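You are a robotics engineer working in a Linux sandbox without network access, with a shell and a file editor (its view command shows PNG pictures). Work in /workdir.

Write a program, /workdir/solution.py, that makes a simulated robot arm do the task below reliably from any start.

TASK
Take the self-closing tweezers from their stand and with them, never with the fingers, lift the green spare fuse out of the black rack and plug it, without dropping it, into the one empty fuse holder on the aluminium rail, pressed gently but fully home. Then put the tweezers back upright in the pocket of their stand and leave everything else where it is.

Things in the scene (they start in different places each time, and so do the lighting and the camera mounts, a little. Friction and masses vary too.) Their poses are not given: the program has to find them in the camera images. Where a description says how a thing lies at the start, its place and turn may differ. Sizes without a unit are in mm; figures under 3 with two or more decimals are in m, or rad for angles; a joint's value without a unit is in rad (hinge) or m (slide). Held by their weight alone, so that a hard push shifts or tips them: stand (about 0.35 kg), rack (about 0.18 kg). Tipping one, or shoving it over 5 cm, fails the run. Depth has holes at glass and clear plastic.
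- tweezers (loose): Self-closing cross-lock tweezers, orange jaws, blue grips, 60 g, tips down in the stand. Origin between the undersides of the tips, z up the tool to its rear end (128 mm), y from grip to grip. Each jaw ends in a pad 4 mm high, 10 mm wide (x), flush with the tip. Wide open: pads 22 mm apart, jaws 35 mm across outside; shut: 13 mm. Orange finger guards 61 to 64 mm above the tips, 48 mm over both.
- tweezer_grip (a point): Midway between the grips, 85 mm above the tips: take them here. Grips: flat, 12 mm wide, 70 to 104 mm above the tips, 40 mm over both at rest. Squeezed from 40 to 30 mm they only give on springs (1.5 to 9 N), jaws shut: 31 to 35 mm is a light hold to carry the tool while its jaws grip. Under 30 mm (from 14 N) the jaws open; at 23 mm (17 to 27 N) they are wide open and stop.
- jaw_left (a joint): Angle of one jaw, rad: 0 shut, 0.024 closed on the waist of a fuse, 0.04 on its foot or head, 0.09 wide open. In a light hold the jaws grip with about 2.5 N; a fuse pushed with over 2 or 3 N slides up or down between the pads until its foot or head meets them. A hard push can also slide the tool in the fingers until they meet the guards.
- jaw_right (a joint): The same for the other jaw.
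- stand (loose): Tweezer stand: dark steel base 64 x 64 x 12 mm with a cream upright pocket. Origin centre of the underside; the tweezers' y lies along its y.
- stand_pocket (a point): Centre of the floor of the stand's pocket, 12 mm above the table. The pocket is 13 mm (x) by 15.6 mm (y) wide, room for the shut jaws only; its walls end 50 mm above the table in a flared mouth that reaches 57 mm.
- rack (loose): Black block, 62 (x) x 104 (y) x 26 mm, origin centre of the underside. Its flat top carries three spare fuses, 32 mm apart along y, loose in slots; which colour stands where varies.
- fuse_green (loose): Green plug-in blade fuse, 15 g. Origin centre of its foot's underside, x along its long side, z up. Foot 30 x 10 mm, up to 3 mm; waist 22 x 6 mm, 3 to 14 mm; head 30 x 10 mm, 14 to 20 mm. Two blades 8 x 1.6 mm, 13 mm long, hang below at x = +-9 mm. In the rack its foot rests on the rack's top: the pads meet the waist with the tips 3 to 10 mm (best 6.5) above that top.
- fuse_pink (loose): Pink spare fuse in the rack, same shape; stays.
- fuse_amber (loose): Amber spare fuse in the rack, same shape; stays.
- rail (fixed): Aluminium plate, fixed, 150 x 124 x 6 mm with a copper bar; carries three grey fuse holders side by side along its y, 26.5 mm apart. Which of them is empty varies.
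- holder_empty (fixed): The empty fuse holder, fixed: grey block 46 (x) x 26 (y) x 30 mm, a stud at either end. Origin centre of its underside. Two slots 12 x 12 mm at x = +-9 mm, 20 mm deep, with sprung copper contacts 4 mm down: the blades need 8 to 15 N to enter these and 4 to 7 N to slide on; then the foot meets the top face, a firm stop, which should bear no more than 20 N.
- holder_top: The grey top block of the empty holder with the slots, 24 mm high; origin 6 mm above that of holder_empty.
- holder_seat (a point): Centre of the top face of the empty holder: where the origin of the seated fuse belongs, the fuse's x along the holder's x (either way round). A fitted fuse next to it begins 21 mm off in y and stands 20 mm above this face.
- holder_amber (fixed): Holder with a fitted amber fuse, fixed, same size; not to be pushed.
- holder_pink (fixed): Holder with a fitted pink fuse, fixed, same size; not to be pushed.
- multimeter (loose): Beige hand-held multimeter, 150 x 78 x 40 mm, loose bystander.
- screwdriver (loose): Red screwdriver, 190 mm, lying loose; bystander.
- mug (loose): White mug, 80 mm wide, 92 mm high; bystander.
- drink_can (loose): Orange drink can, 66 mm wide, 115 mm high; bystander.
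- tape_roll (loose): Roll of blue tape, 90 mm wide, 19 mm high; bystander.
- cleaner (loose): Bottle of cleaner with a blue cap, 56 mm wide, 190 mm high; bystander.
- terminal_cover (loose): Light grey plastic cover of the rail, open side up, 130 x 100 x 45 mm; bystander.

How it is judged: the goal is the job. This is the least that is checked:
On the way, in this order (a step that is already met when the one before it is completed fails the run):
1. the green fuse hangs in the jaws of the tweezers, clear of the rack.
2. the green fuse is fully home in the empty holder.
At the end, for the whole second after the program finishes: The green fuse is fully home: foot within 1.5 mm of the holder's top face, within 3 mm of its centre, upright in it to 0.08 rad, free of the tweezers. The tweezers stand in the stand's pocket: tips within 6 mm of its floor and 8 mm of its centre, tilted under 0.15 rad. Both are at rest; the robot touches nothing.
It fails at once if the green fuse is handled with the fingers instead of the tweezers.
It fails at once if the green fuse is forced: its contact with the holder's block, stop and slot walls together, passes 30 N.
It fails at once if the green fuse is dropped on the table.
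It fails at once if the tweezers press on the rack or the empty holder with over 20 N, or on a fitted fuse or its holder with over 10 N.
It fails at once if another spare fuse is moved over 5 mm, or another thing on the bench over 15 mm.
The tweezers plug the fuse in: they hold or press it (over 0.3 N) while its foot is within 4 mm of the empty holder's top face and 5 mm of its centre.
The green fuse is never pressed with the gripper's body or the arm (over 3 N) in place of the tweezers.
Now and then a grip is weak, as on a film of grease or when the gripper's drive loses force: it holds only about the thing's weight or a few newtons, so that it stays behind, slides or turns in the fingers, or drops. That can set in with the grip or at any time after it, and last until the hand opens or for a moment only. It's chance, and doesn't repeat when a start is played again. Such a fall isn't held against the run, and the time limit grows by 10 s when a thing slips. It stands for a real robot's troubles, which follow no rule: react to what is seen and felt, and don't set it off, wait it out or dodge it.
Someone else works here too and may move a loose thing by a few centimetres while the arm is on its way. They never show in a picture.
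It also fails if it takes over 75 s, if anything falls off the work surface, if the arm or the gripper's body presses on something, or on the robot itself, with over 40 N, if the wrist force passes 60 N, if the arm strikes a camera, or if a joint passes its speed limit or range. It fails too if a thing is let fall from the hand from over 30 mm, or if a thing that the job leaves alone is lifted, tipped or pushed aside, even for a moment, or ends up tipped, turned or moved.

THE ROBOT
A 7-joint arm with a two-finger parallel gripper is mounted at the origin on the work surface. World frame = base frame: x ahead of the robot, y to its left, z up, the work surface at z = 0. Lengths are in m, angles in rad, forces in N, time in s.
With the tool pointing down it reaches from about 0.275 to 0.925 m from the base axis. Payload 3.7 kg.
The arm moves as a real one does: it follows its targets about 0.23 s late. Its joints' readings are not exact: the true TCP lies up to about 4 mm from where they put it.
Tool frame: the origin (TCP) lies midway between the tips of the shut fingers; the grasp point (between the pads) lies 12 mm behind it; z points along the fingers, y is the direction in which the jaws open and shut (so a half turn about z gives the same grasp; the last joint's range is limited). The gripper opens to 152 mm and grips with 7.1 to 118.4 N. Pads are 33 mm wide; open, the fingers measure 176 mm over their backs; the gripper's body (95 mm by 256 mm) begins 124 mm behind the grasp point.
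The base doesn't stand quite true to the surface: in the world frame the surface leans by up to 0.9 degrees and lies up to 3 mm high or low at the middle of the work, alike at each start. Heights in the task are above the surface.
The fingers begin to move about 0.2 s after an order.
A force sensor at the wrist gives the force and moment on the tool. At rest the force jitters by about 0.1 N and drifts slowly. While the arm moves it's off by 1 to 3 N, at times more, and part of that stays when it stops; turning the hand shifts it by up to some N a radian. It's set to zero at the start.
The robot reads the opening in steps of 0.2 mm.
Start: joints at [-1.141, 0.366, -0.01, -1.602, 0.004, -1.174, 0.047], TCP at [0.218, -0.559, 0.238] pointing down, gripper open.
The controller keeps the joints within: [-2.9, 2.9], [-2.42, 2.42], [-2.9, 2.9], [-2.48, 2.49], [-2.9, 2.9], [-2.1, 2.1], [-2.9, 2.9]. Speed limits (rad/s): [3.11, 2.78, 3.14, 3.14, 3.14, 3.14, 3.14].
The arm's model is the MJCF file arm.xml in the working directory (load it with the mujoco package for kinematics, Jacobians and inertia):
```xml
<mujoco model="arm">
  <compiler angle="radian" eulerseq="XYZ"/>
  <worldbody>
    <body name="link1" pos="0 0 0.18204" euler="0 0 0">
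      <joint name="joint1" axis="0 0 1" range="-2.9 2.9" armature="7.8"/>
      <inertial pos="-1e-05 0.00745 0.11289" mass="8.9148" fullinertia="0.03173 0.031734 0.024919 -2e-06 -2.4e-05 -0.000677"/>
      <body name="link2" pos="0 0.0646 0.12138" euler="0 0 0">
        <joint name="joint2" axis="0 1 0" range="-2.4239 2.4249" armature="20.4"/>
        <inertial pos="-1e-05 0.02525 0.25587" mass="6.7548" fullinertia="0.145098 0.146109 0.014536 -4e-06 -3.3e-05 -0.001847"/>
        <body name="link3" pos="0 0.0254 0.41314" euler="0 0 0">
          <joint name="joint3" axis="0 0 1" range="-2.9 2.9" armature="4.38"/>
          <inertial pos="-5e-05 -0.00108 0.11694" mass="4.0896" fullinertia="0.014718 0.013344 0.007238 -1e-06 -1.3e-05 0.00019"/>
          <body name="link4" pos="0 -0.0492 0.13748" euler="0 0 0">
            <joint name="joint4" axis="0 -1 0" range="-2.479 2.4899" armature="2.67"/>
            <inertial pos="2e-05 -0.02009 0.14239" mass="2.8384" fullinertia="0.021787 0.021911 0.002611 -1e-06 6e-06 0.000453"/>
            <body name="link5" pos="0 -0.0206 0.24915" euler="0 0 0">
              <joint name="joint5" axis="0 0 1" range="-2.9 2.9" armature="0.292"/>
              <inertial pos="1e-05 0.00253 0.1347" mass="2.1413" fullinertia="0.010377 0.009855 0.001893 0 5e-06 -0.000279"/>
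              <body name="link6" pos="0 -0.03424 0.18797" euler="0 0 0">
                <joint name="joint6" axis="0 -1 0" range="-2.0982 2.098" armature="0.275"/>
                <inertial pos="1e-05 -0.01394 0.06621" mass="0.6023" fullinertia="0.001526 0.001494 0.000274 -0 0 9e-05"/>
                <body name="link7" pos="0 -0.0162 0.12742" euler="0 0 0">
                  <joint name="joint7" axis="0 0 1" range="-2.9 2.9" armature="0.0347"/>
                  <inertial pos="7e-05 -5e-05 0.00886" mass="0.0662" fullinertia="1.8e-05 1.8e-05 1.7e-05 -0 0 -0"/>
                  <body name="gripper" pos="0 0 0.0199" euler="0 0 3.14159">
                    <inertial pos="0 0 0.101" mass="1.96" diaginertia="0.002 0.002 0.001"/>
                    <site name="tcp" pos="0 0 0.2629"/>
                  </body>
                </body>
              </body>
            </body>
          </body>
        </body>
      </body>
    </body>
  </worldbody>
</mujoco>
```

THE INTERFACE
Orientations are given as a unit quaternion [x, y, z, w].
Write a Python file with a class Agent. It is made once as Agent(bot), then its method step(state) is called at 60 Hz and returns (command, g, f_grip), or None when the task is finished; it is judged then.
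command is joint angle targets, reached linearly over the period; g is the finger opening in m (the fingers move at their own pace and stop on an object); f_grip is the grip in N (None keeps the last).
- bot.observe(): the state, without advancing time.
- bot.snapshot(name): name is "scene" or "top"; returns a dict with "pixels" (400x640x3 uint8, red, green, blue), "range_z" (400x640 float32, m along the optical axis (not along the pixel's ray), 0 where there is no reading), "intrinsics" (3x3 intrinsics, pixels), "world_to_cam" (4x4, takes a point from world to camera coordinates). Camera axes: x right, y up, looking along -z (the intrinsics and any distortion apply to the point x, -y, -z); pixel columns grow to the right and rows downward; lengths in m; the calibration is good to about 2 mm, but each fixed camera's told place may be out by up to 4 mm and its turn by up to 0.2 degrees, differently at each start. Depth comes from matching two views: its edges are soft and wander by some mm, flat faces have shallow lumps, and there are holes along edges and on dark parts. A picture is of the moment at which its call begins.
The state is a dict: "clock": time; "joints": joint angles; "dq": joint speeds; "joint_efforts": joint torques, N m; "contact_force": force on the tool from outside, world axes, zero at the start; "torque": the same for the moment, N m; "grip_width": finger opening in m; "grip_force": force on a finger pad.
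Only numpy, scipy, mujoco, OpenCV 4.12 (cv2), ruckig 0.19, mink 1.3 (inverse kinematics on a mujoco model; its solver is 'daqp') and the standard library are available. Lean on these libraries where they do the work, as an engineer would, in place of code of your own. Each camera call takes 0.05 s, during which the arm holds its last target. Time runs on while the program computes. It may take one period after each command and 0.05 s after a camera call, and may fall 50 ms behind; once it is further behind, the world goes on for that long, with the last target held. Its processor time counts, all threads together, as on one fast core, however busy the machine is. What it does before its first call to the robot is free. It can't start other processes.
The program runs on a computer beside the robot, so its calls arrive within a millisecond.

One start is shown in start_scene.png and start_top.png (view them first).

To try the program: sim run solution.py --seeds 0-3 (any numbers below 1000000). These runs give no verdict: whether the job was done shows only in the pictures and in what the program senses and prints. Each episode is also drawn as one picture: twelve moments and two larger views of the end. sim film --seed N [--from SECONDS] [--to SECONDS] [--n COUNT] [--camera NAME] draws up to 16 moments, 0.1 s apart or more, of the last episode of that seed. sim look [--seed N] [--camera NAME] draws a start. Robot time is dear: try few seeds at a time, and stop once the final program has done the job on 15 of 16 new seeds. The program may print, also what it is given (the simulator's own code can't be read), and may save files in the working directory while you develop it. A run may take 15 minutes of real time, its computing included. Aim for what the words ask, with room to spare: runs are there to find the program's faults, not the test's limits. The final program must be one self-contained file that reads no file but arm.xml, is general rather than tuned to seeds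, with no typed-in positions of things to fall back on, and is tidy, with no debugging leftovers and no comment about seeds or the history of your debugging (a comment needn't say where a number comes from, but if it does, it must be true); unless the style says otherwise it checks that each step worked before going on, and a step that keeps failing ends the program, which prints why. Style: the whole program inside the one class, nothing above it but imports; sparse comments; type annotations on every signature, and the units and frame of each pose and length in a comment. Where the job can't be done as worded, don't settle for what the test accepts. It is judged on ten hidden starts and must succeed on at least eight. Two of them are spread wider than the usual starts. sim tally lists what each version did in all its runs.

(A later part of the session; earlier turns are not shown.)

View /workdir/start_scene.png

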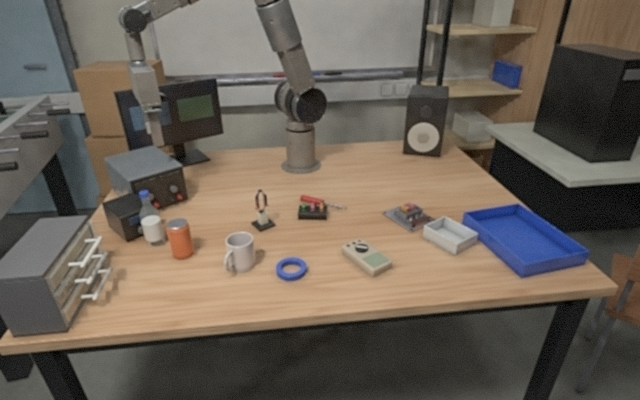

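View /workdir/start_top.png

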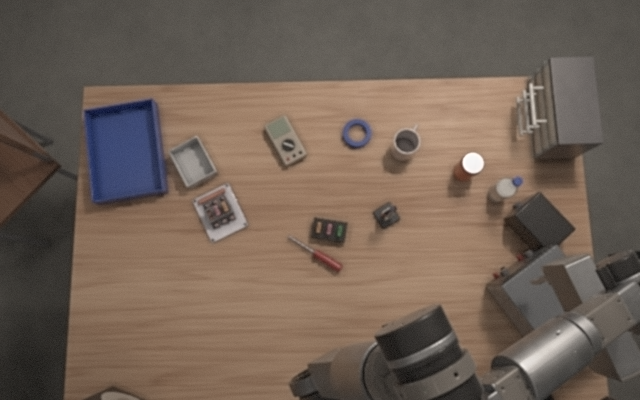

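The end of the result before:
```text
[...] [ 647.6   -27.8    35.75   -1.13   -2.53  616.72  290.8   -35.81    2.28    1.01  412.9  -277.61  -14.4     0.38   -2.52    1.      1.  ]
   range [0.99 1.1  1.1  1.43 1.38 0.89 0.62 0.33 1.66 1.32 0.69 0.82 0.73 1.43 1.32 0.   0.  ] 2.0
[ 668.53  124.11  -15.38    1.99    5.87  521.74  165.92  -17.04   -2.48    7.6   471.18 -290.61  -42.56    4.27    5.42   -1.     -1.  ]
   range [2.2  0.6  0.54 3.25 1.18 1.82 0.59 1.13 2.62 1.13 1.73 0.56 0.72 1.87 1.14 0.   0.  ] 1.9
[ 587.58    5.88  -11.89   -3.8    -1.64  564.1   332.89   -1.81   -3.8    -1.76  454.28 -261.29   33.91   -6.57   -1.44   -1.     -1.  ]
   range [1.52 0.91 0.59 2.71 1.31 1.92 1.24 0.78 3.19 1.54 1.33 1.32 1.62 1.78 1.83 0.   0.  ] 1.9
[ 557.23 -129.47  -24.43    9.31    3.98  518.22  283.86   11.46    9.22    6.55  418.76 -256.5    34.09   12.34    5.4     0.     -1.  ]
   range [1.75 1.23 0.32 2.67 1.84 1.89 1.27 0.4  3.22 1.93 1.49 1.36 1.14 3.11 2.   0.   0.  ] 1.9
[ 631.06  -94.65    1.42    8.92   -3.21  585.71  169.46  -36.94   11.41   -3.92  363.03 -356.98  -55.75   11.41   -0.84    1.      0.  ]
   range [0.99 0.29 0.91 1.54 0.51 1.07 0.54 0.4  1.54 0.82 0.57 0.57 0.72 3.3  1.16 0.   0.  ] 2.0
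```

```bash
cd /workdir; python - <<'E'
s=open('dev/ins.py').read()
a=s.index("        for k in(-1,0,1):\n            B=");b=s.index("        yy,xx")
s=s[:a]+s[b:]
s=s.replace("        for k in(-1,0,1):cv2.rect","""        cf=c.astype(float);o=[]
        for k in(-1,0,1):
            u=int(240-132.5*k);p=cf[:,u-50:u+50];w=(p[...,1]-p[...,2]+.06*p[...,1]) if k==a.empty else p[...,2]-p[...,:2].min(-1)
            w=np.clip(w-.5*w.max(),0,None);r_,c_=np.indices(w.shape);o.append([(150-(r_*w).sum()/w.sum())/5,(50-(c_*w).sum()/w.sum())/5])
        o=np.array(o);print(f[-14:-4],'green rel nbrs x,y',o[a.empty+1]-np.delete(o,a.empty+1,0).mean(0))
        for k in(-1,0,1):cv2.rect""")
s=s.replace("l=L[(L[:,0]>t0)&(L[:,0]<t0+11)]","l=L[(L[:,0]>t0)&(L[:,0]<min(t0+25,(L[m,0].max() if m.any() else 10)))]").replace("H=130","H=100")
open('dev/ins.py','w').write(s)
s=open('dev/wrap.py').read()
s=s.replace("    def _learn_height","""    def _is_seated(s,v):
        f=s._fit
        def g(*a):
            r=f(*a);s.say('seated',r[0]*1e3,round(r[1],2));return r
        s._fit=g;r=super()._is_seated(v);del s._fit;return r
    def _set_fingers(s,*a):
        yield from super()._set_fingers(*a)
        if a[0]<.033:s.say('grip',round(s.state['grip_width']*1e3,1),round(s.state['grip_force'],2))
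    def _learn_height""")
s=s.replace("        s.say('lower'","        r and s.say('lower'")
open('dev/wrap.py','w').write(s)
E
rm data/run_*; sim run dev/wrap.py --seeds 2-9 | grep -v -e locate -e refine -e drawn; python dev/ins.py 8
```

View /workdir/pics/a.png

```text
seed 2: ran (41.63 s, 1.93 s of it while the program computed)
  peaks (forces smoothed over 0.04 s; joint_speed as a share of its limit): {'wrist_N': 15.54, 'joint_speed': 0.35}
  printed:
    ID 1799216547.633437
    [4.5] sight hand stand [ 0.27  5.68 -1.27] 0.07
    [8.9] lower True z 11.9 F 10.7 gf 5.57 o [ 0.4   5.39 -1.11] [0. 0. 0.] 0.0
    [8.9] HEIGHT innov 0.6 raw -0.51
    [10.9] grip 32.3 6.93
    [14.8] sight fuse rack [-0.1   0.77  0.4 ] 0.08
    [18.8] grip 32.1 5.83
    [20.1] sight fuse rack [-0.23  0.41  0.53] 0.03
    [22.9] sight fuse rail [-0.94 -1.49  0.74] 0.03
    [28.0] lower True z 39.95 F 12.5 gf 5.72 o [ 0.86  4.07 -0.08] [-0.5  -0.28 -3.  ] 0.0
    [30.1] grip 24.6 25.46
    [31.3] sight fuse rail [-0.33 -0.54  0.25] 0.05
    [31.4] seated [ 0.19 -0.08] 0.18
    [34.7] sight fuse stand [ 0.38 -0.4  -0.65] 0.04
    [38.4] lower True z 12.17 F 5.7 gf 6.94 o [ 1.81  6.01 -0.64] [-0.16 -0.47 -3.  ] 8.5
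    Done at 40.1 s
seed 3: ran (43.15 s, 1.87 s of it while the program computed)
  peaks (forces smoothed over 0.04 s; joint_speed as a share of its limit): {'wrist_N': 16.51, 'joint_speed': 0.34}
  printed:
    ID 1799216547.687156
    [4.7] sight hand stand [-0.51  1.59  0.89] 0.06
    [9.0] lower True z 12.29 F 11.1 gf 6.19 o [-0.56  1.49  0.78] [0. 0. 0.] 0.0
    [9.0] HEIGHT innov 0.21 raw 0.99
    [10.8] grip 32.3 6.93
    [14.7] sight fuse rack [ 1.05 -0.89 -1.97] 0.07
    [18.8] grip 32.1 5.81
    [20.1] sight fuse rack [ 0.61 -0.7  -1.22] 0.04
    [22.8] sight fuse rail [-0.96 -1.94  0.97] 0.03
    [29.9] lower True z 36.16 F 12.0 gf 5.75 o [ 0.57 -1.52  0.06] [ 0.3 -0.2 -3. ] 0.0
    [31.9] grip 24.6 25.59
    [33.1] sight fuse rail [ 0.19 -1.26 -0.9 ] 0.06
    [33.3] seated [-1.26  2.25] 0.23
    [36.4] sight fuse stand [ 0.56  0.71 -1.07] 0.04
    [40.1] lower True z 11.9 F 7.3 gf 6.87 o [0.23 2.01 0.55] [ 0.52 -0.08 -3.  ] 6.2
    Gave up at 41.7 s: the tweezers are not standing in the pocket
seed 4: ran (41.71 s, 1.88 s of it while the program computed)
  peaks (forces smoothed over 0.04 s; joint_speed as a share of its limit): {'wrist_N': 16.36, 'joint_speed': 0.35}
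  printed:
    ID 1799216547.675140
    [4.4] sight hand stand [-1.21  1.09  2.39] 0.08
    [8.2] lower True z 15.02 F 11.1 gf 5.8 o [-1.37  1.01  2.11] [0. 0. 0.] 0.0
    [8.2] HEIGHT innov -2.52 raw -0.42
    [10.2] grip 32.3 6.92
    [14.2] sight fuse rack [ 0.36  0.77 -0.51] 0.09
    [18.4] grip 32.1 5.81
    [19.8] sight fuse rack [ 1.18  0.28 -1.71] 0.05
    [22.9] sight fuse rail [ 0.1  -1.88 -1.13] 0.02
    [28.1] lower True z 39.52 F 12.0 gf 5.72 o [-4.65 -0.41 -1.19] [ 0.21  0.79 -3.  ] 0.0
    [30.2] grip 24.6 25.5
    [31.4] sight fuse rail [ 1.16  0.23 -2.01] 0.06
    [31.5] seated [ 0.83 -0.61] 0.16
    [34.9] sight fuse stand [-0.09  1.38 -0.02] 0.06
    [38.5] lower True z 12.79 F 7.5 gf 6.92 o [-3.91  1.61 -0.4 ] [-0.78  0.28 -3.  ] 7.9
    Done at 40.2 s
seed 5: ran (42.94 s, 1.94 s of it while the program computed)
  peaks (forces smoothed over 0.04 s; joint_speed as a share of its limit): {'wrist_N': 13.27, 'joint_speed': 0.3}
  printed:
    ID 1799216547.695005
    [4.5] sight hand stand [ 0.4   0.86 -0.98] 0.05
    [8.3] lower True z 15.0 F 10.4 gf 5.23 o [ 0.49  0.83 -0.85] [0. 0. 0.] 0.0
    [8.3] HEIGHT innov -2.5 raw -3.35
    [10.8] grip 32.3 6.93
    [14.5] sight fuse rack [ 0.17 -0.04 -0.27] 0.06
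    [18.6] grip 32.1 5.85
    [20.5] sight fuse rack [ 1.02  0.83 -1.62] 0.11
    [23.4] sight fuse rail [-1.83 -0.5   2.98] 0.05
    [28.9] lower True z 40.0 F 12.5 gf 5.74 o [-3.86  0.77 -1.27] [ 0.33  0.1  -3.  ] 0.0
    [31.1] grip 24.6 25.91
    [32.3] sight fuse rail [-0.1  -1.11 -0.32] 0.09
    [32.5] seated [-0.81  2.66] 0.26
    [35.8] sight fuse stand [-0.06 -0.8   0.26] 0.05
    Done at 41.4 s
seed 6: ran (42.45 s, 1.92 s of it while the program computed)
  peaks (forces smoothed over 0.04 s; joint_speed as a share of its limit): {'wrist_N': 12.77, 'joint_speed': 0.53}
  printed:
    ID 1799216598.806374
    [4.5] sight hand stand [-1.72  1.6   3.12] 0.11
    [8.7] lower True z 14.1 F 10.1 gf 4.48 o [-1.9   1.49  2.77] [0. 0. 0.] 0.0
    [8.7] HEIGHT innov -1.6 raw 1.16
    [10.6] grip 32.3 6.92
    [14.6] sight fuse rack [-0.83  2.15  1.56] 0.08
    [18.7] grip 32.1 5.82
    [20.0] sight fuse rack [ 0.89  2.06 -1.02] 0.04
    [23.0] sight fuse rail [-1.88 -5.4  -0.45] 0.04
    [28.3] lower True z 40.07 F 13.0 gf 5.73 o [-10.33   1.21   1.49] [ 3.43  1.85 -3.  ] 0.0
    [30.6] grip 24.6 25.05
    [31.8] sight fuse rail [ 1.15  1.29 -0.96] 0.14
    [31.9] seated [ 0.68 -0.17] 0.15
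    [35.6] sight fuse stand [-0.39  1.69  0.32] 0.07
    [39.4] lower True z 11.02 F 6.9 gf 6.94 o [-6.32  2.77  1.19] [ 2.15  1.57 -3.  ] 8.3
    Gave up at 41.0 s: the tweezers are not standing in the pocket
seed 7: ran (43.33 s, 1.9 s of it while the program computed)
  peaks (forces smoothed over 0.04 s; joint_speed as a share of its limit): {'wrist_N': 15.66, 'joint_speed': 0.31}
  printed:
    ID 1799216598.974933
    [4.4] sight hand stand [-1.14  2.41  1.97] 0.1
    [8.7] lower True z 12.45 F 10.6 gf 5.56 o [-1.24  2.27  1.75] [0. 0. 0.] 0.0
    [8.7] HEIGHT innov 0.05 raw 1.8
    [10.6] grip 32.3 6.95
    [14.4] sight fuse rack [ 0.36 -0.04 -0.54] 0.13
    [19.1] grip 32.1 5.86
    [20.7] sight fuse rack [ 0.26 -1.08 -0.42] 0.07
    [23.8] sight fuse rail [-0.   -0.21 -0.1 ] 0.06
    [29.6] lower True z 39.05 F 12.2 gf 5.72 o [-1.17  0.45  0.86] [ 0.37  0.47 -3.  ] 0.0
    [31.7] grip 24.6 25.27
    [32.9] sight fuse rail [-0.24 -0.79 -0.03] 0.09
    [33.1] seated [-0.06 -0.54] 0.2
    [36.4] sight fuse stand [ 0.21 -1.35 -0.18] 0.13
    [40.1] lower True z 12.44 F 6.5 gf 6.94 o [-2.09  1.63  1.6 ] [ 1.07  0.68 -3.  ] 7.8
    Done at 41.8 s
seed 8: ran (38.53 s, 2.27 s of it while the program computed)
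  peaks (forces smoothed over 0.04 s; joint_speed as a share of its limit): {'wrist_N': 14.97, 'joint_speed': 0.43}
  printed:
    ID 1799216599.114403
    [4.8] sight hand stand [-2.19 -1.47  5.35] 0.03
    [8.8] lower True z 14.68 F 11.1 gf 5.54 o [-2.59 -1.46  4.73] [0. 0. 0.] 0.0
    [8.8] HEIGHT innov -2.18 raw 2.55
    [10.8] grip 32.3 6.96
    [14.9] sight fuse rack [-0.2   2.43  0.23] 0.04
    [19.2] grip 32.1 5.93
    [20.5] sight fuse rack [-1.    2.56  1.64] 0.04
    [23.7] sight fuse rail [ 0.1  -7.82 -4.43] 0.05
    23.7 s: the tweezers have slipped: 29 mm, 0.30 rad
    [30.3] grip 32.3 5.7
    31.2 s: pushed the tweezers back into the fingers
    [31.9] sight fuse rail [ 2.58  4.15 -2.38] 0.26
    Gave up at 37.2 s: the fuse met no stop in the holder
seed 9: ran (43.72 s, 1.83 s of it while the program computed)
  peaks (forces smoothed over 0.04 s; joint_speed as a share of its limit): {'wrist_N': 14.34, 'joint_speed': 0.46}
  printed:
    ID 1799216602.534405
    [4.8] sight hand stand [ 1.34  5.13 -4.37] 0.11
    [9.4] lower True z 11.33 F 10.1 gf 4.99 o [ 1.78  4.96 -3.82] [0. 0. 0.] 0.0
    [9.4] HEIGHT innov 1.17 raw -2.64
    [11.9] grip 32.3 7.06
    [15.8] sight fuse rack [ 0.28  2.16 -0.26] 0.15
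    [19.9] grip 32.1 6.03
    [21.1] sight fuse rack [-0.42  0.36  0.74] 0.03
    [24.3] sight fuse rail [-2.41 -3.32  2.06] 0.03
    [29.7] lower True z 40.27 F 13.7 gf 5.72 o [ 3.47  3.83 -1.3 ] [-0.71 -0.49 -3.  ] 0.0
    [31.9] grip 24.6 25.65
    [33.1] sight fuse rail [ 0.6  -0.54 -1.34] 0.07
    [33.2] seated [-0.44 -1.95] 0.27
    [36.8] sight fuse stand [ 1.13  0.13 -2.1 ] 0.06
    [40.7] lower True z 10.73 F 6.2 gf 6.93 o [ 5.26  6.49 -3.19] [-0.15 -1.03 -3.  ] 8.9
    Gave up at 42.3 s: the tweezers are not standing in the pocket
8 run
547.633437 green rel nbrs x,y [-0.24 -0.2 ]
547.675140 green rel nbrs x,y [-1.49  0.21]
547.695005 green rel nbrs x,y [-1.54 -0.2 ]
598.974933 green rel nbrs x,y [-2.62  0.  ]
```

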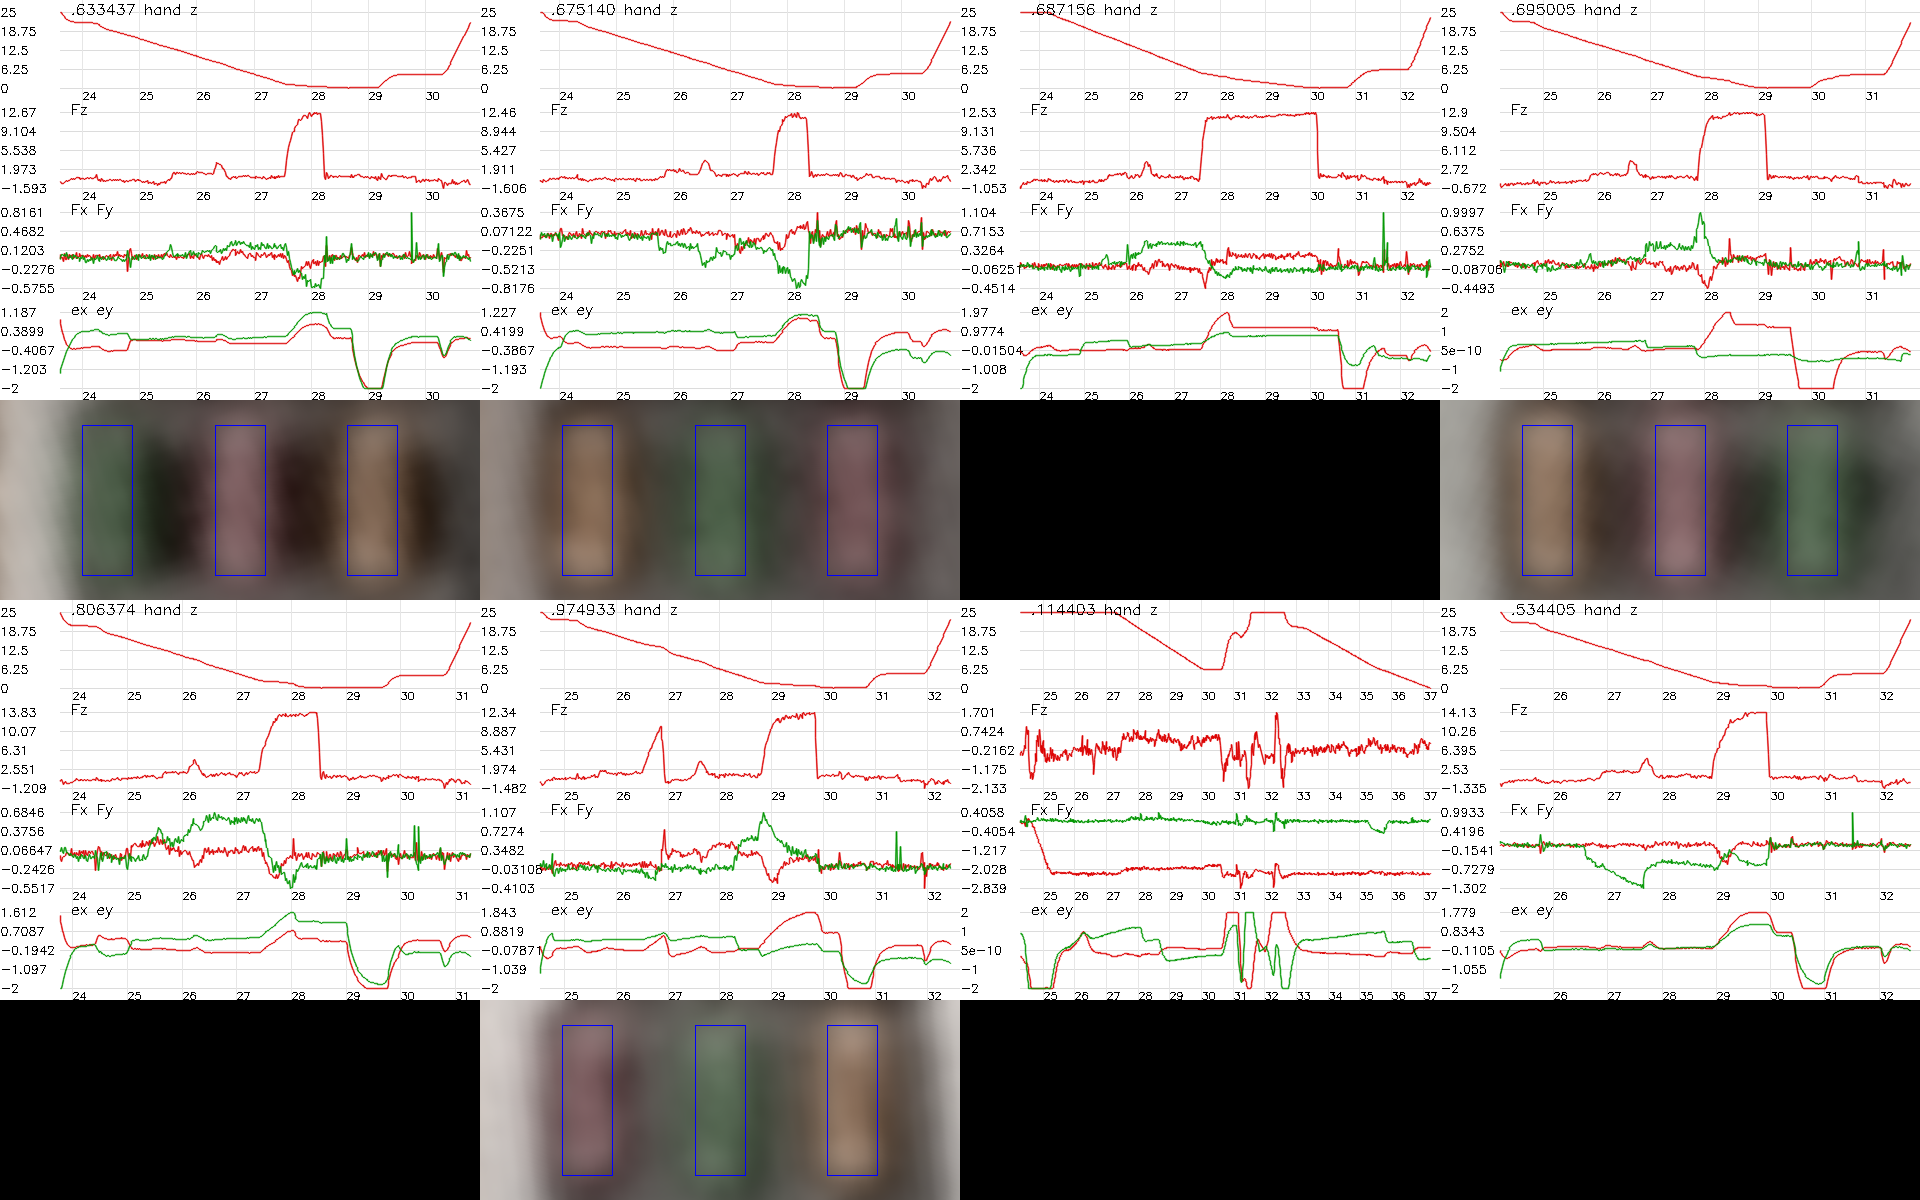

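```bash
cd /workdir; cat > dev/raw.py <<'E'
import sys;sys.path.insert(0,'dev')
from vw import *
np.set_printoptions(precision=1,suppress=True,linewidth=220,formatter={'float':lambda x:f'{x:6.1f}'})
for f in sorted(glob.glob('data/run_*')):
    L,V=load(f[9:-4]);print(f[-10:-4]);back=V[1];back['pose']=V[2]['pose']
    for i,v in enumerate(V[2:],2):
        a=agent(v);P=a._held('tips')[:3,3]
        if v['cam']!='scene':continue
        if P[2]>.14:back=v;continue
        n=min(a.places,key=lambda n:np.linalg.norm(a._site(n,0)[:2,3]-P[:2]));a.backdrop=back
        if not a.tool_out and i>2 or abs(v['t']-V[i-1]['t'])<.5:continue
        out=[]
        for pt,fo in(('hand',('finger','shin')),('fuse',('fuse','jaw') if a.loaded else ('jaw','pad','guard'))):
            if pt=='fuse' and not a.tool_out:continue
            p,ax,m=a._sight(pt,n,v,fo);nom,J=a._chain(pt,a._hand());d=p-nom[:3,3]-J[:,9:]@a.error[9:]
            ray=np.cross(*ax);lat=np.cross([0,0,1],ray);lat/=np.linalg.norm(lat)*np.sign(lat[1]);up=np.cross(ray,lat);up*=np.sign(up[2])
            out.append(np.r_[d@lat,d@up,(d+a.scene_shift[n])@lat,(d+a.scene_shift[n])@up]*1e3)
        print(f"  {v['t']:5.1f} {n:6s}{int(a.loaded)} at {P[0]:.2f} {P[1]:5.2f} yaw {a.places[n][2]:5.2f} top-frame/scene-frame hand,tool",*out)
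E
OMP_NUM_THREADS=1 python dev/raw.py
```

```text
633437
    4.5 stand 0 at 0.46 -0.17 yaw -0.48 top-frame/scene-frame hand,tool [   5.7   -1.4    4.8    1.5]
   14.8 rack  0 at 0.48  0.11 yaw -0.35 top-frame/scene-frame hand,tool [   5.3   -0.2    2.7    2.5] [   5.4   -0.2    2.9    2.7]
   20.1 rack  1 at 0.48  0.11 yaw -0.35 top-frame/scene-frame hand,tool [   5.3   -0.4    2.7    2.2] [   5.7    0.1    3.2    3.0]
   22.9 rail  1 at 0.56  0.28 yaw -0.39 top-frame/scene-frame hand,tool [   3.6    2.3    1.7    3.8] [   3.6    0.8    1.8    2.5]
   31.3 rail  0 at 0.56  0.28 yaw -0.39 top-frame/scene-frame hand,tool [   3.9    1.9    2.0    3.4] [   3.5    0.4    1.7    2.1]
   34.7 stand 0 at 0.46 -0.16 yaw -0.48 top-frame/scene-frame hand,tool [   4.9   -1.7    4.0    1.2] [   5.5   -2.3    4.5    0.9]
675140
    4.4 stand 0 at 0.42 -0.19 yaw -0.50 top-frame/scene-frame hand,tool [   1.2    2.6    0.9    0.8]
   14.2 rack  0 at 0.71 -0.08 yaw -0.02 top-frame/scene-frame hand,tool [   1.3    2.8    1.8    1.3] [   1.4    1.9    1.9    0.3]
   19.8 rack  1 at 0.71 -0.08 yaw -0.02 top-frame/scene-frame hand,tool [   1.7    3.4    2.2    1.9] [   1.5   -0.0    2.1   -1.6]
   22.9 rail  1 at 0.46  0.25 yaw -0.16 top-frame/scene-frame hand,tool [  -1.7    3.2   -2.4    1.6] [  -1.7    0.6   -2.3   -1.1]
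   31.4 rail  0 at 0.45  0.26 yaw -0.16 top-frame/scene-frame hand,tool [  -1.8    4.1   -2.4    2.5] [  -1.1   -1.3   -1.7   -3.0]
   34.9 stand 0 at 0.42 -0.17 yaw -0.50 top-frame/scene-frame hand,tool [   1.5    2.9    1.3    1.0] [   2.9    1.9    2.6   -0.2]
687156
    4.7 stand 0 at 0.46 -0.17 yaw  0.10 top-frame/scene-frame hand,tool [   1.6    1.0    1.1    1.7]
   14.7 rack  0 at 0.55  0.07 yaw  0.01 top-frame/scene-frame hand,tool [  -0.6    1.4   -0.1    2.3] [   0.5   -1.3    1.0   -0.3]
   20.1 rack  1 at 0.54  0.07 yaw  0.01 top-frame/scene-frame hand,tool [  -0.1    0.5    0.4    1.4] [  -0.2   -1.6    0.3   -0.7]
   22.8 rail  1 at 0.43  0.17 yaw  0.20 top-frame/scene-frame hand,tool [  -3.7    3.6   -1.2    2.5] [  -2.5    0.7    0.1   -0.5]
   33.1 rail  0 at 0.42  0.18 yaw  0.20 top-frame/scene-frame hand,tool [  -3.9    2.4   -1.4    1.3] [  -2.5   -1.4    0.0   -2.6]
   36.4 stand 0 at 0.47 -0.16 yaw  0.10 top-frame/scene-frame hand,tool [   1.8    0.2    1.3    0.9] [   2.2   -0.9    1.8   -0.1]
695005
    4.5 stand 0 at 0.54 -0.26 yaw -0.25 top-frame/scene-frame hand,tool [   0.8   -1.1    0.9   -1.6]
   14.5 rack  0 at 0.58 -0.09 yaw -0.27 top-frame/scene-frame hand,tool [   1.3   -1.4    1.0   -1.7] [   0.2   -1.4   -0.1   -1.7]
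   20.5 rack  1 at 0.58 -0.09 yaw -0.27 top-frame/scene-frame hand,tool [   1.8   -2.0    1.5   -2.3] [   1.1   -3.2    0.8   -3.5]
   23.4 rail  1 at 0.49  0.18 yaw  0.37 top-frame/scene-frame hand,tool [  -2.2    2.2   -1.7   -0.4] [  -0.5    1.8    0.1   -1.1]
   32.3 rail  0 at 0.48  0.19 yaw  0.37 top-frame/scene-frame hand,tool [  -2.2    1.5   -1.6   -1.1] [  -1.3    0.4   -0.8   -2.4]
   35.8 stand 0 at 0.54 -0.24 yaw -0.25 top-frame/scene-frame hand,tool [   1.1   -1.6    1.2   -2.1] [   0.2   -1.4    0.4   -1.9]
806374
    4.5 stand 0 at 0.41 -0.28 yaw -0.14 top-frame/scene-frame hand,tool [   1.8    3.5   -0.6    3.3]
   14.6 rack  0 at 0.64 -0.00 yaw  0.36 top-frame/scene-frame hand,tool [   2.1    5.6   -0.3    6.1] [   2.5    5.0    0.1    5.5]
   20.0 rack  1 at 0.64  0.00 yaw  0.36 top-frame/scene-frame hand,tool [   2.1    4.4   -0.3    4.8] [   4.4    3.3    2.0    3.8]
   23.0 rail  1 at 0.63  0.31 yaw -0.36 top-frame/scene-frame hand,tool [  -2.7    5.9   -0.7    5.0] [  -3.2    5.0   -1.2    4.0]
   31.8 rail  0 at 0.62  0.32 yaw -0.36 top-frame/scene-frame hand,tool [  -2.9    6.8   -0.9    5.9] [  -1.1    5.3    0.8    4.4]
   35.6 stand 0 at 0.42 -0.27 yaw -0.14 top-frame/scene-frame hand,tool [   3.8    4.0    1.3    3.9] [   4.4    4.6    1.9    4.5]
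974933
    4.4 stand 0 at 0.42 -0.24 yaw -0.32 top-frame/scene-frame hand,tool [   2.5    2.2    4.0    0.7]
   14.4 rack  0 at 0.67 -0.11 yaw -0.22 top-frame/scene-frame hand,tool [   1.9    4.3    3.7    2.3] [   2.0    1.4    3.7   -0.9]
   20.7 rack  1 at 0.67 -0.11 yaw -0.22 top-frame/scene-frame hand,tool [   1.9    3.1    3.7    1.0] [   0.9    1.1    2.7   -1.1]
   23.8 rail  1 at 0.63  0.22 yaw  0.02 top-frame/scene-frame hand,tool [  -2.0    5.3    2.3    3.2] [   0.1    1.4    4.4   -0.8]
   32.9 rail  0 at 0.62  0.22 yaw  0.02 top-frame/scene-frame hand,tool [  -2.3    3.9    2.0    1.9] [  -0.8    1.4    3.6   -0.8]
   36.4 stand 0 at 0.43 -0.23 yaw -0.32 top-frame/scene-frame hand,tool [   2.1    2.6    3.7    1.1] [   0.9    1.8    2.5    0.1]
114403
    4.8 stand 0 at 0.42 -0.26 yaw  0.34 top-frame/scene-frame hand,tool [  -1.2    5.8    3.1    0.3]
   14.9 rack  0 at 0.56 -0.13 yaw -0.24 top-frame/scene-frame hand,tool [   0.0    4.5    4.2   -0.3] [   0.9    5.3    5.1    0.1]
   20.5 rack  1 at 0.56 -0.13 yaw -0.24 top-frame/scene-frame hand,tool [   0.2    3.7    4.4   -1.0] [   2.8    6.5    7.0    1.3]
   23.7 rail  1 at 0.52  0.25 yaw  0.11 top-frame/scene-frame hand,tool [   4.4   -0.9   14.2   -4.1] [  -4.6   -0.7    5.2   -4.2]
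   31.9 rail  1 at 0.53  0.25 yaw  0.11 top-frame/scene-frame hand,tool [   4.5    0.6   14.3   -2.6] [   7.6    1.6   17.4   -1.9]
534405
    4.8 stand 0 at 0.45 -0.27 yaw  0.34 top-frame/scene-frame hand,tool [   4.9   -4.8    4.1   -1.6]
   15.8 rack  0 at 0.58 -0.03 yaw -0.12 top-frame/scene-frame hand,tool [   5.4   -1.5    3.4    0.6] [   6.6   -4.2    4.7   -1.8]
   21.1 rack  1 at 0.58 -0.03 yaw -0.12 top-frame/scene-frame hand,tool [   5.2   -0.8    3.3    1.4] [   6.6   -3.4    4.7   -1.1]
   24.3 rail  1 at 0.57  0.30 yaw -0.02 top-frame/scene-frame hand,tool [   3.1   -1.7    0.1   -0.2] [   3.8   -0.9    0.8    0.8]
   33.1 rail  0 at 0.56  0.31 yaw -0.02 top-frame/scene-frame hand,tool [   2.3   -1.5   -0.8    0.1] [   4.5   -3.6    1.5   -2.0]
   36.8 stand 0 at 0.46 -0.26 yaw  0.34 top-frame/scene-frame hand,tool [   5.5   -5.0    4.6   -1.7] [   5.8   -7.7    4.9   -4.1]
```

```bash
cd /workdir; cat > dev/ov.py <<'E'
import sys;sys.path.insert(0,'dev')
from vw import *
L,V=load(sys.argv[1]);ims=[]
for v in V[2:]:
    a=agent(v);P=a._held('tips')[:3,3]
    if v['cam']!='scene' or not float(sys.argv[2])<v['t']<float(sys.argv[3]):continue
    n=min(a.places,key=lambda n:np.linalg.norm(a._site(n,0)[:2,3]-P[:2]))
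    u,w=a._project(v,P+a.scene_shift[n]).astype(int)-[20,45]
    im=cv2.resize(v['rgb'][w:w+72,u:u+40].astype(np.uint8),None,fx=9,fy=9,interpolation=cv2.INTER_CUBIC);raw=im.copy();pl=a.places[n]
    for c in a._corners(a._placed(a._placed([p for p in a._thing(n) if p[0].startswith(('fuse','block','slot','dark','pock'))],a._pose(pl[0],pl[1],0,pl[2]))+[p for p in a._held_parts() if p[0].startswith(('fi','sh','jaw','fuse','rear'))],a._pose(*a.scene_shift[n]))):
        cv2.polylines(im,[cv2.convexHull(((a._project(v,c)-[u,w]+.5)*9).astype(np.int32))],True,(0,0,255),1)
    cv2.putText(im,f"{v['t']:.1f}",(5,20),0,.6,(255,255,0));ims.append(np.vstack([im,raw]))
cv2.imwrite('pics/b.png',np.hstack(ims)[...,::-1])
E
python dev/ov.py 114403 14 35; python dev/pl.py 114403 18 26
```

View /workdir/pics/b.png

View /workdir/pics/a.png

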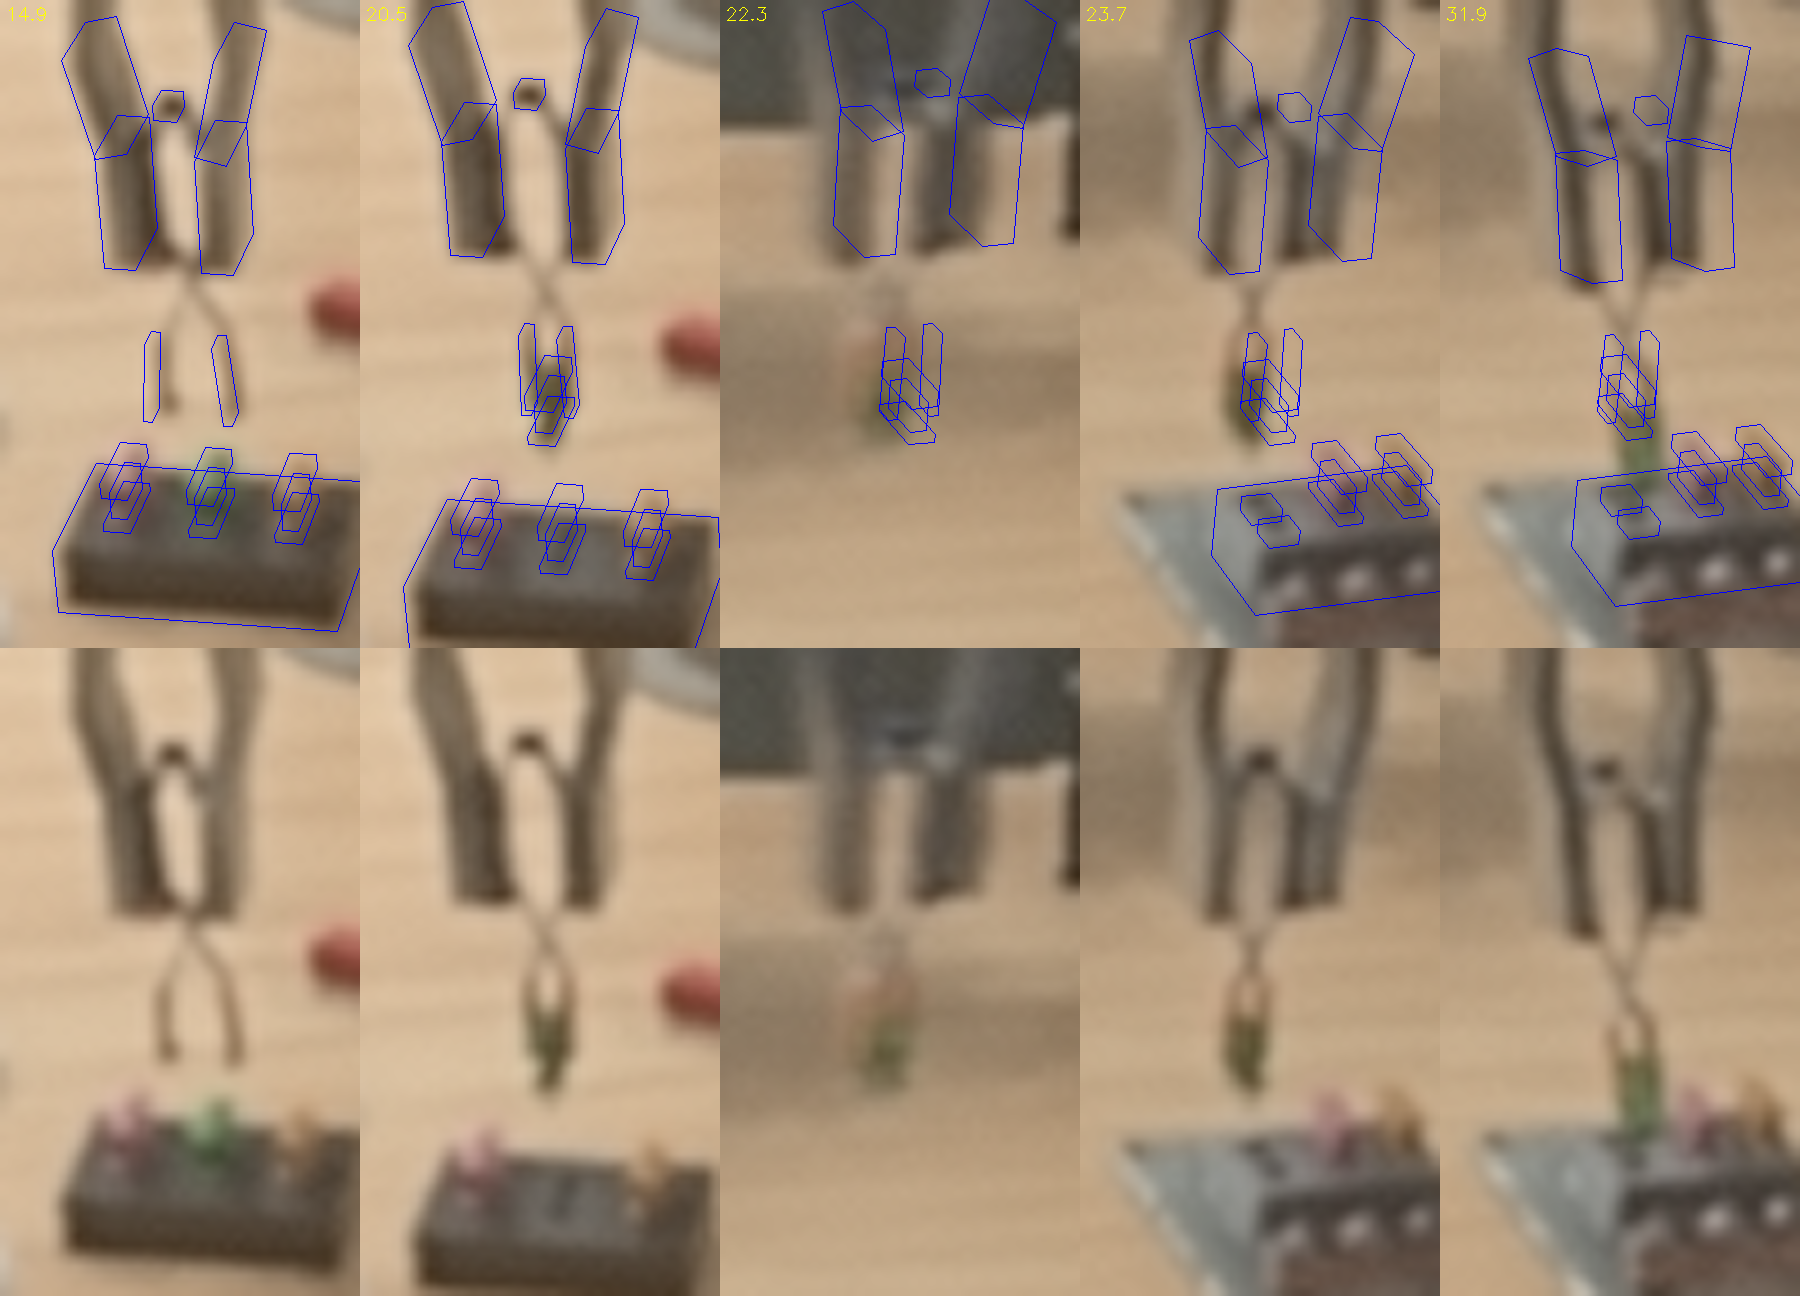

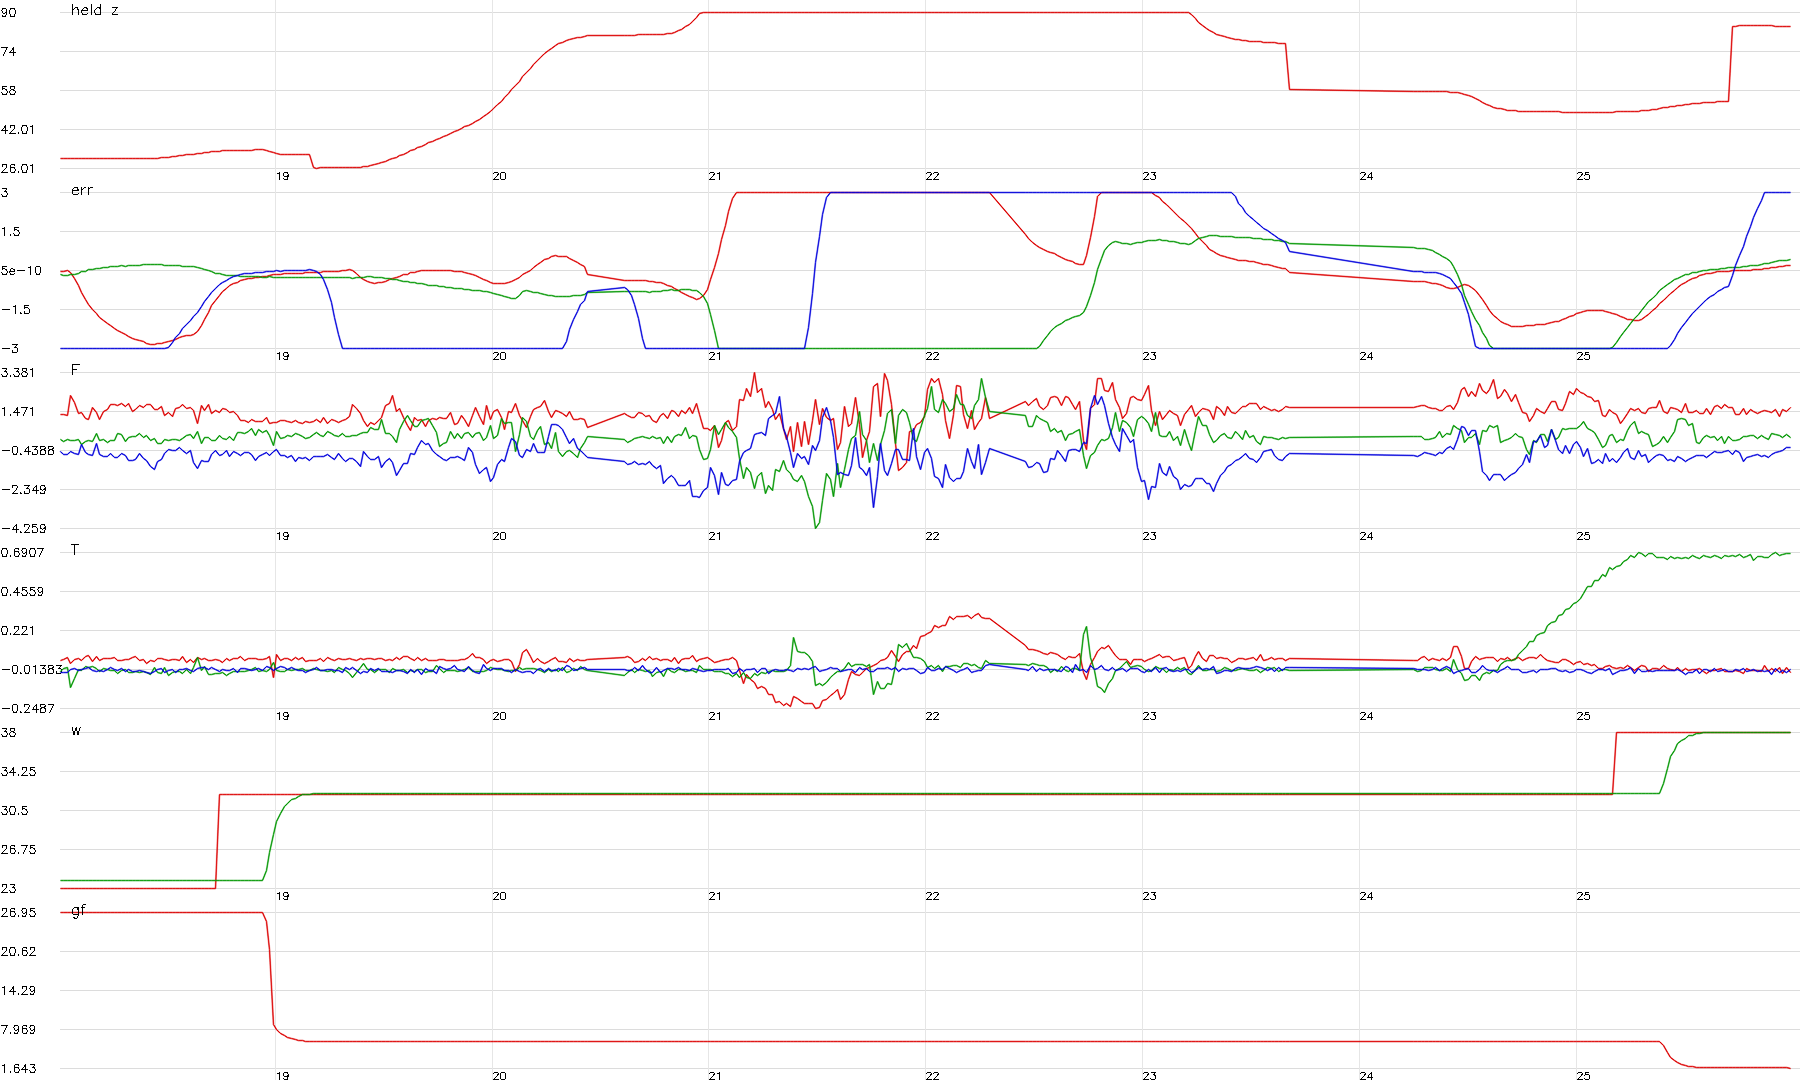

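```bash
cd /workdir; cat > dev/t8.py <<'E'
import sys;sys.path.insert(0,'dev')
from vw import *
np.set_printoptions(precision=1,suppress=True,linewidth=220,formatter={'float':lambda x:f'{x:5.1f}'})
R=[]
for f in sorted(glob.glob('data/run_*')):
    L,V=load(f[9:-4]);back=V[1];back['pose']=V[2]['pose'];gaps=[];G=[]
    for i,v in enumerate(V[2:],2):
        a=agent(v);P=a._held('tips')[:3,3]
        if v['cam']!='scene':continue
        if P[2]>.14:back=v;continue
        n=min(a.places,key=lambda n:np.linalg.norm(a._site(n,0)[:2,3]-P[:2]));w=v['state']['grip_width']*1e3
        if a.tool_out and w<26:
            T=a._pose(*a.scene_shift[n])@a._held('tips')
            x,m=a._fit(v,lambda x:a._placed(a._tweezers(w,x[2]),T@a._pose(0,x[0],x[1])),np.array([0,0,18.]),[.001,.001,1],(1,1,0,0,0,0,0),('jaw','pad'),back);gaps.append((round(w,1),round(float(x[2]),1)))
        if n=='rail' and a.tool_out and not a.loaded:vs,bs=v,back
    print(f[-10:-4],gaps)
    if a.loaded:continue
    pl=a.places['rail'];S=a._site('rail',.036);sh=a.scene_shift['rail'];ray=S[:3,3]-vs['pose'][:3,3];ray/=np.linalg.norm(ray);lat=np.cross([0,0,1],ray);lat/=np.linalg.norm(lat)*np.sign(lat[1]);up=np.cross(ray,lat);up*=np.sign(up[2])
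    row=[]
    def conv(d):return [d@lat*1e3,d@up*1e3]
    rail=a._thing('rail');fz=a._fuse('G',26.5*a.empty,36);P=a._pose(pl[0],pl[1],0,pl[2])
    for v,b in((vs,bs),(V[-1] if V[-1]['cam']=='scene' else V[-2],V[1])):
        x=np.zeros(2)
        for _ in range(2):x,m=a._fit(v,lambda x:a._placed([('G',p,h) for _,p,h in fz],a._pose(*(sh+x[0]*lat+x[1]*up))@P),x,[.001,.001],(1,0,0,0),('G',),b)
        row+=list(x*1e3)
    for fo in(('',),('fuse','slot','block'),('fuse','slot'),('fuse','slot','block','stud','base')):
      for v in(V[1],bs):
        x=np.zeros(2)
        for _ in range(2):x,m=a._fit(v,lambda x:a._placed(rail,a._pose(*(sh+x[0]*lat+x[1]*up))@P),x,[.001,.001],(1,0,0,0),fo)
        row+=list(x*1e3)
    row+=conv((a.scene_shift['rack']+a.scene_shift['stand'])/2-sh);R.append(row)
R=np.array(R);print('green,green2|all,all2|block|fuse|stud|usual');print(R[:,::2]);print(R[:,1::2])
E
OMP_NUM_THREADS=1 python dev/t8.py
```

```text
633437 [(23.7, 17.8), (24.6, 13.8), (24.6, 13.1)]
675140 [(23.7, 18.3), (24.6, 13.6), (24.6, 14.6)]
687156 [(23.7, 20.3), (24.6, 12.5), (24.6, 12.0)]
695005 [(23.7, 17.9), (24.6, 13.1), (24.6, 12.6)]
806374 [(23.7, 17.3), (24.6, 17.3), (24.6, 17.5)]
974933 [(23.7, 19.4), (24.6, 14.1), (24.6, 17.9)]
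114403 [(23.7, 15.2)]
534405 [(23.7, 17.7), (24.6, 16.7), (24.6, 16.5)]
green,green2|all,all2|block|fuse|stud|usual
[[ -0.5  -0.1  -0.0   0.0   0.7   0.8  -1.2  -0.9   0.5   0.7  -1.5]
 [  1.2   0.4  -0.1  -0.8  -0.0   0.1   1.0   0.5   0.1   0.0   1.9]
 [ -0.6  -0.4  -0.2  -0.2   0.5   0.4   0.4   0.2   0.8   0.8  -2.8]
 [ -0.9  -0.7   0.3   0.3  -1.4  -0.9  -1.0  -0.2  -0.5  -0.2  -0.4]
 [  0.6   0.5   0.3   0.2   0.4   0.3   0.6   0.1   0.5   0.3  -4.2]
 [  0.4   0.5  -0.2  -0.2   0.9   0.8  -0.1   0.0   0.6   0.5  -1.5]
 [  0.5   0.1   0.3  -0.0   0.1   0.2  -0.1  -0.1   0.3  -0.0  -0.7]]
[[ -1.1  -0.8   0.2  -0.4  -0.2  -1.2  -1.1  -1.7  -0.3  -1.4   1.2]
 [ -1.8  -0.6  -0.0  -1.0   0.0  -0.8  -1.2  -1.1  -0.2  -0.8   0.1]
 [  2.1   0.9   1.0   0.7   0.3   0.2   0.4   0.3   0.9   0.7   2.1]
 [  2.9   2.6   0.3   0.3   0.1   0.4  -1.4  -0.4  -0.4  -0.5   2.6]
 [  0.3  -0.1   0.1   0.2   0.1  -0.2  -0.4  -0.4  -0.1  -0.5   0.6]
 [ -1.3  -1.5   0.7   0.8  -1.4  -1.3   0.7   1.0  -1.2  -1.1   0.7]
 [ -0.3  -1.1  -0.1   0.3   1.1   0.3  -0.3  -1.0   0.1  -0.2   0.9]]
```

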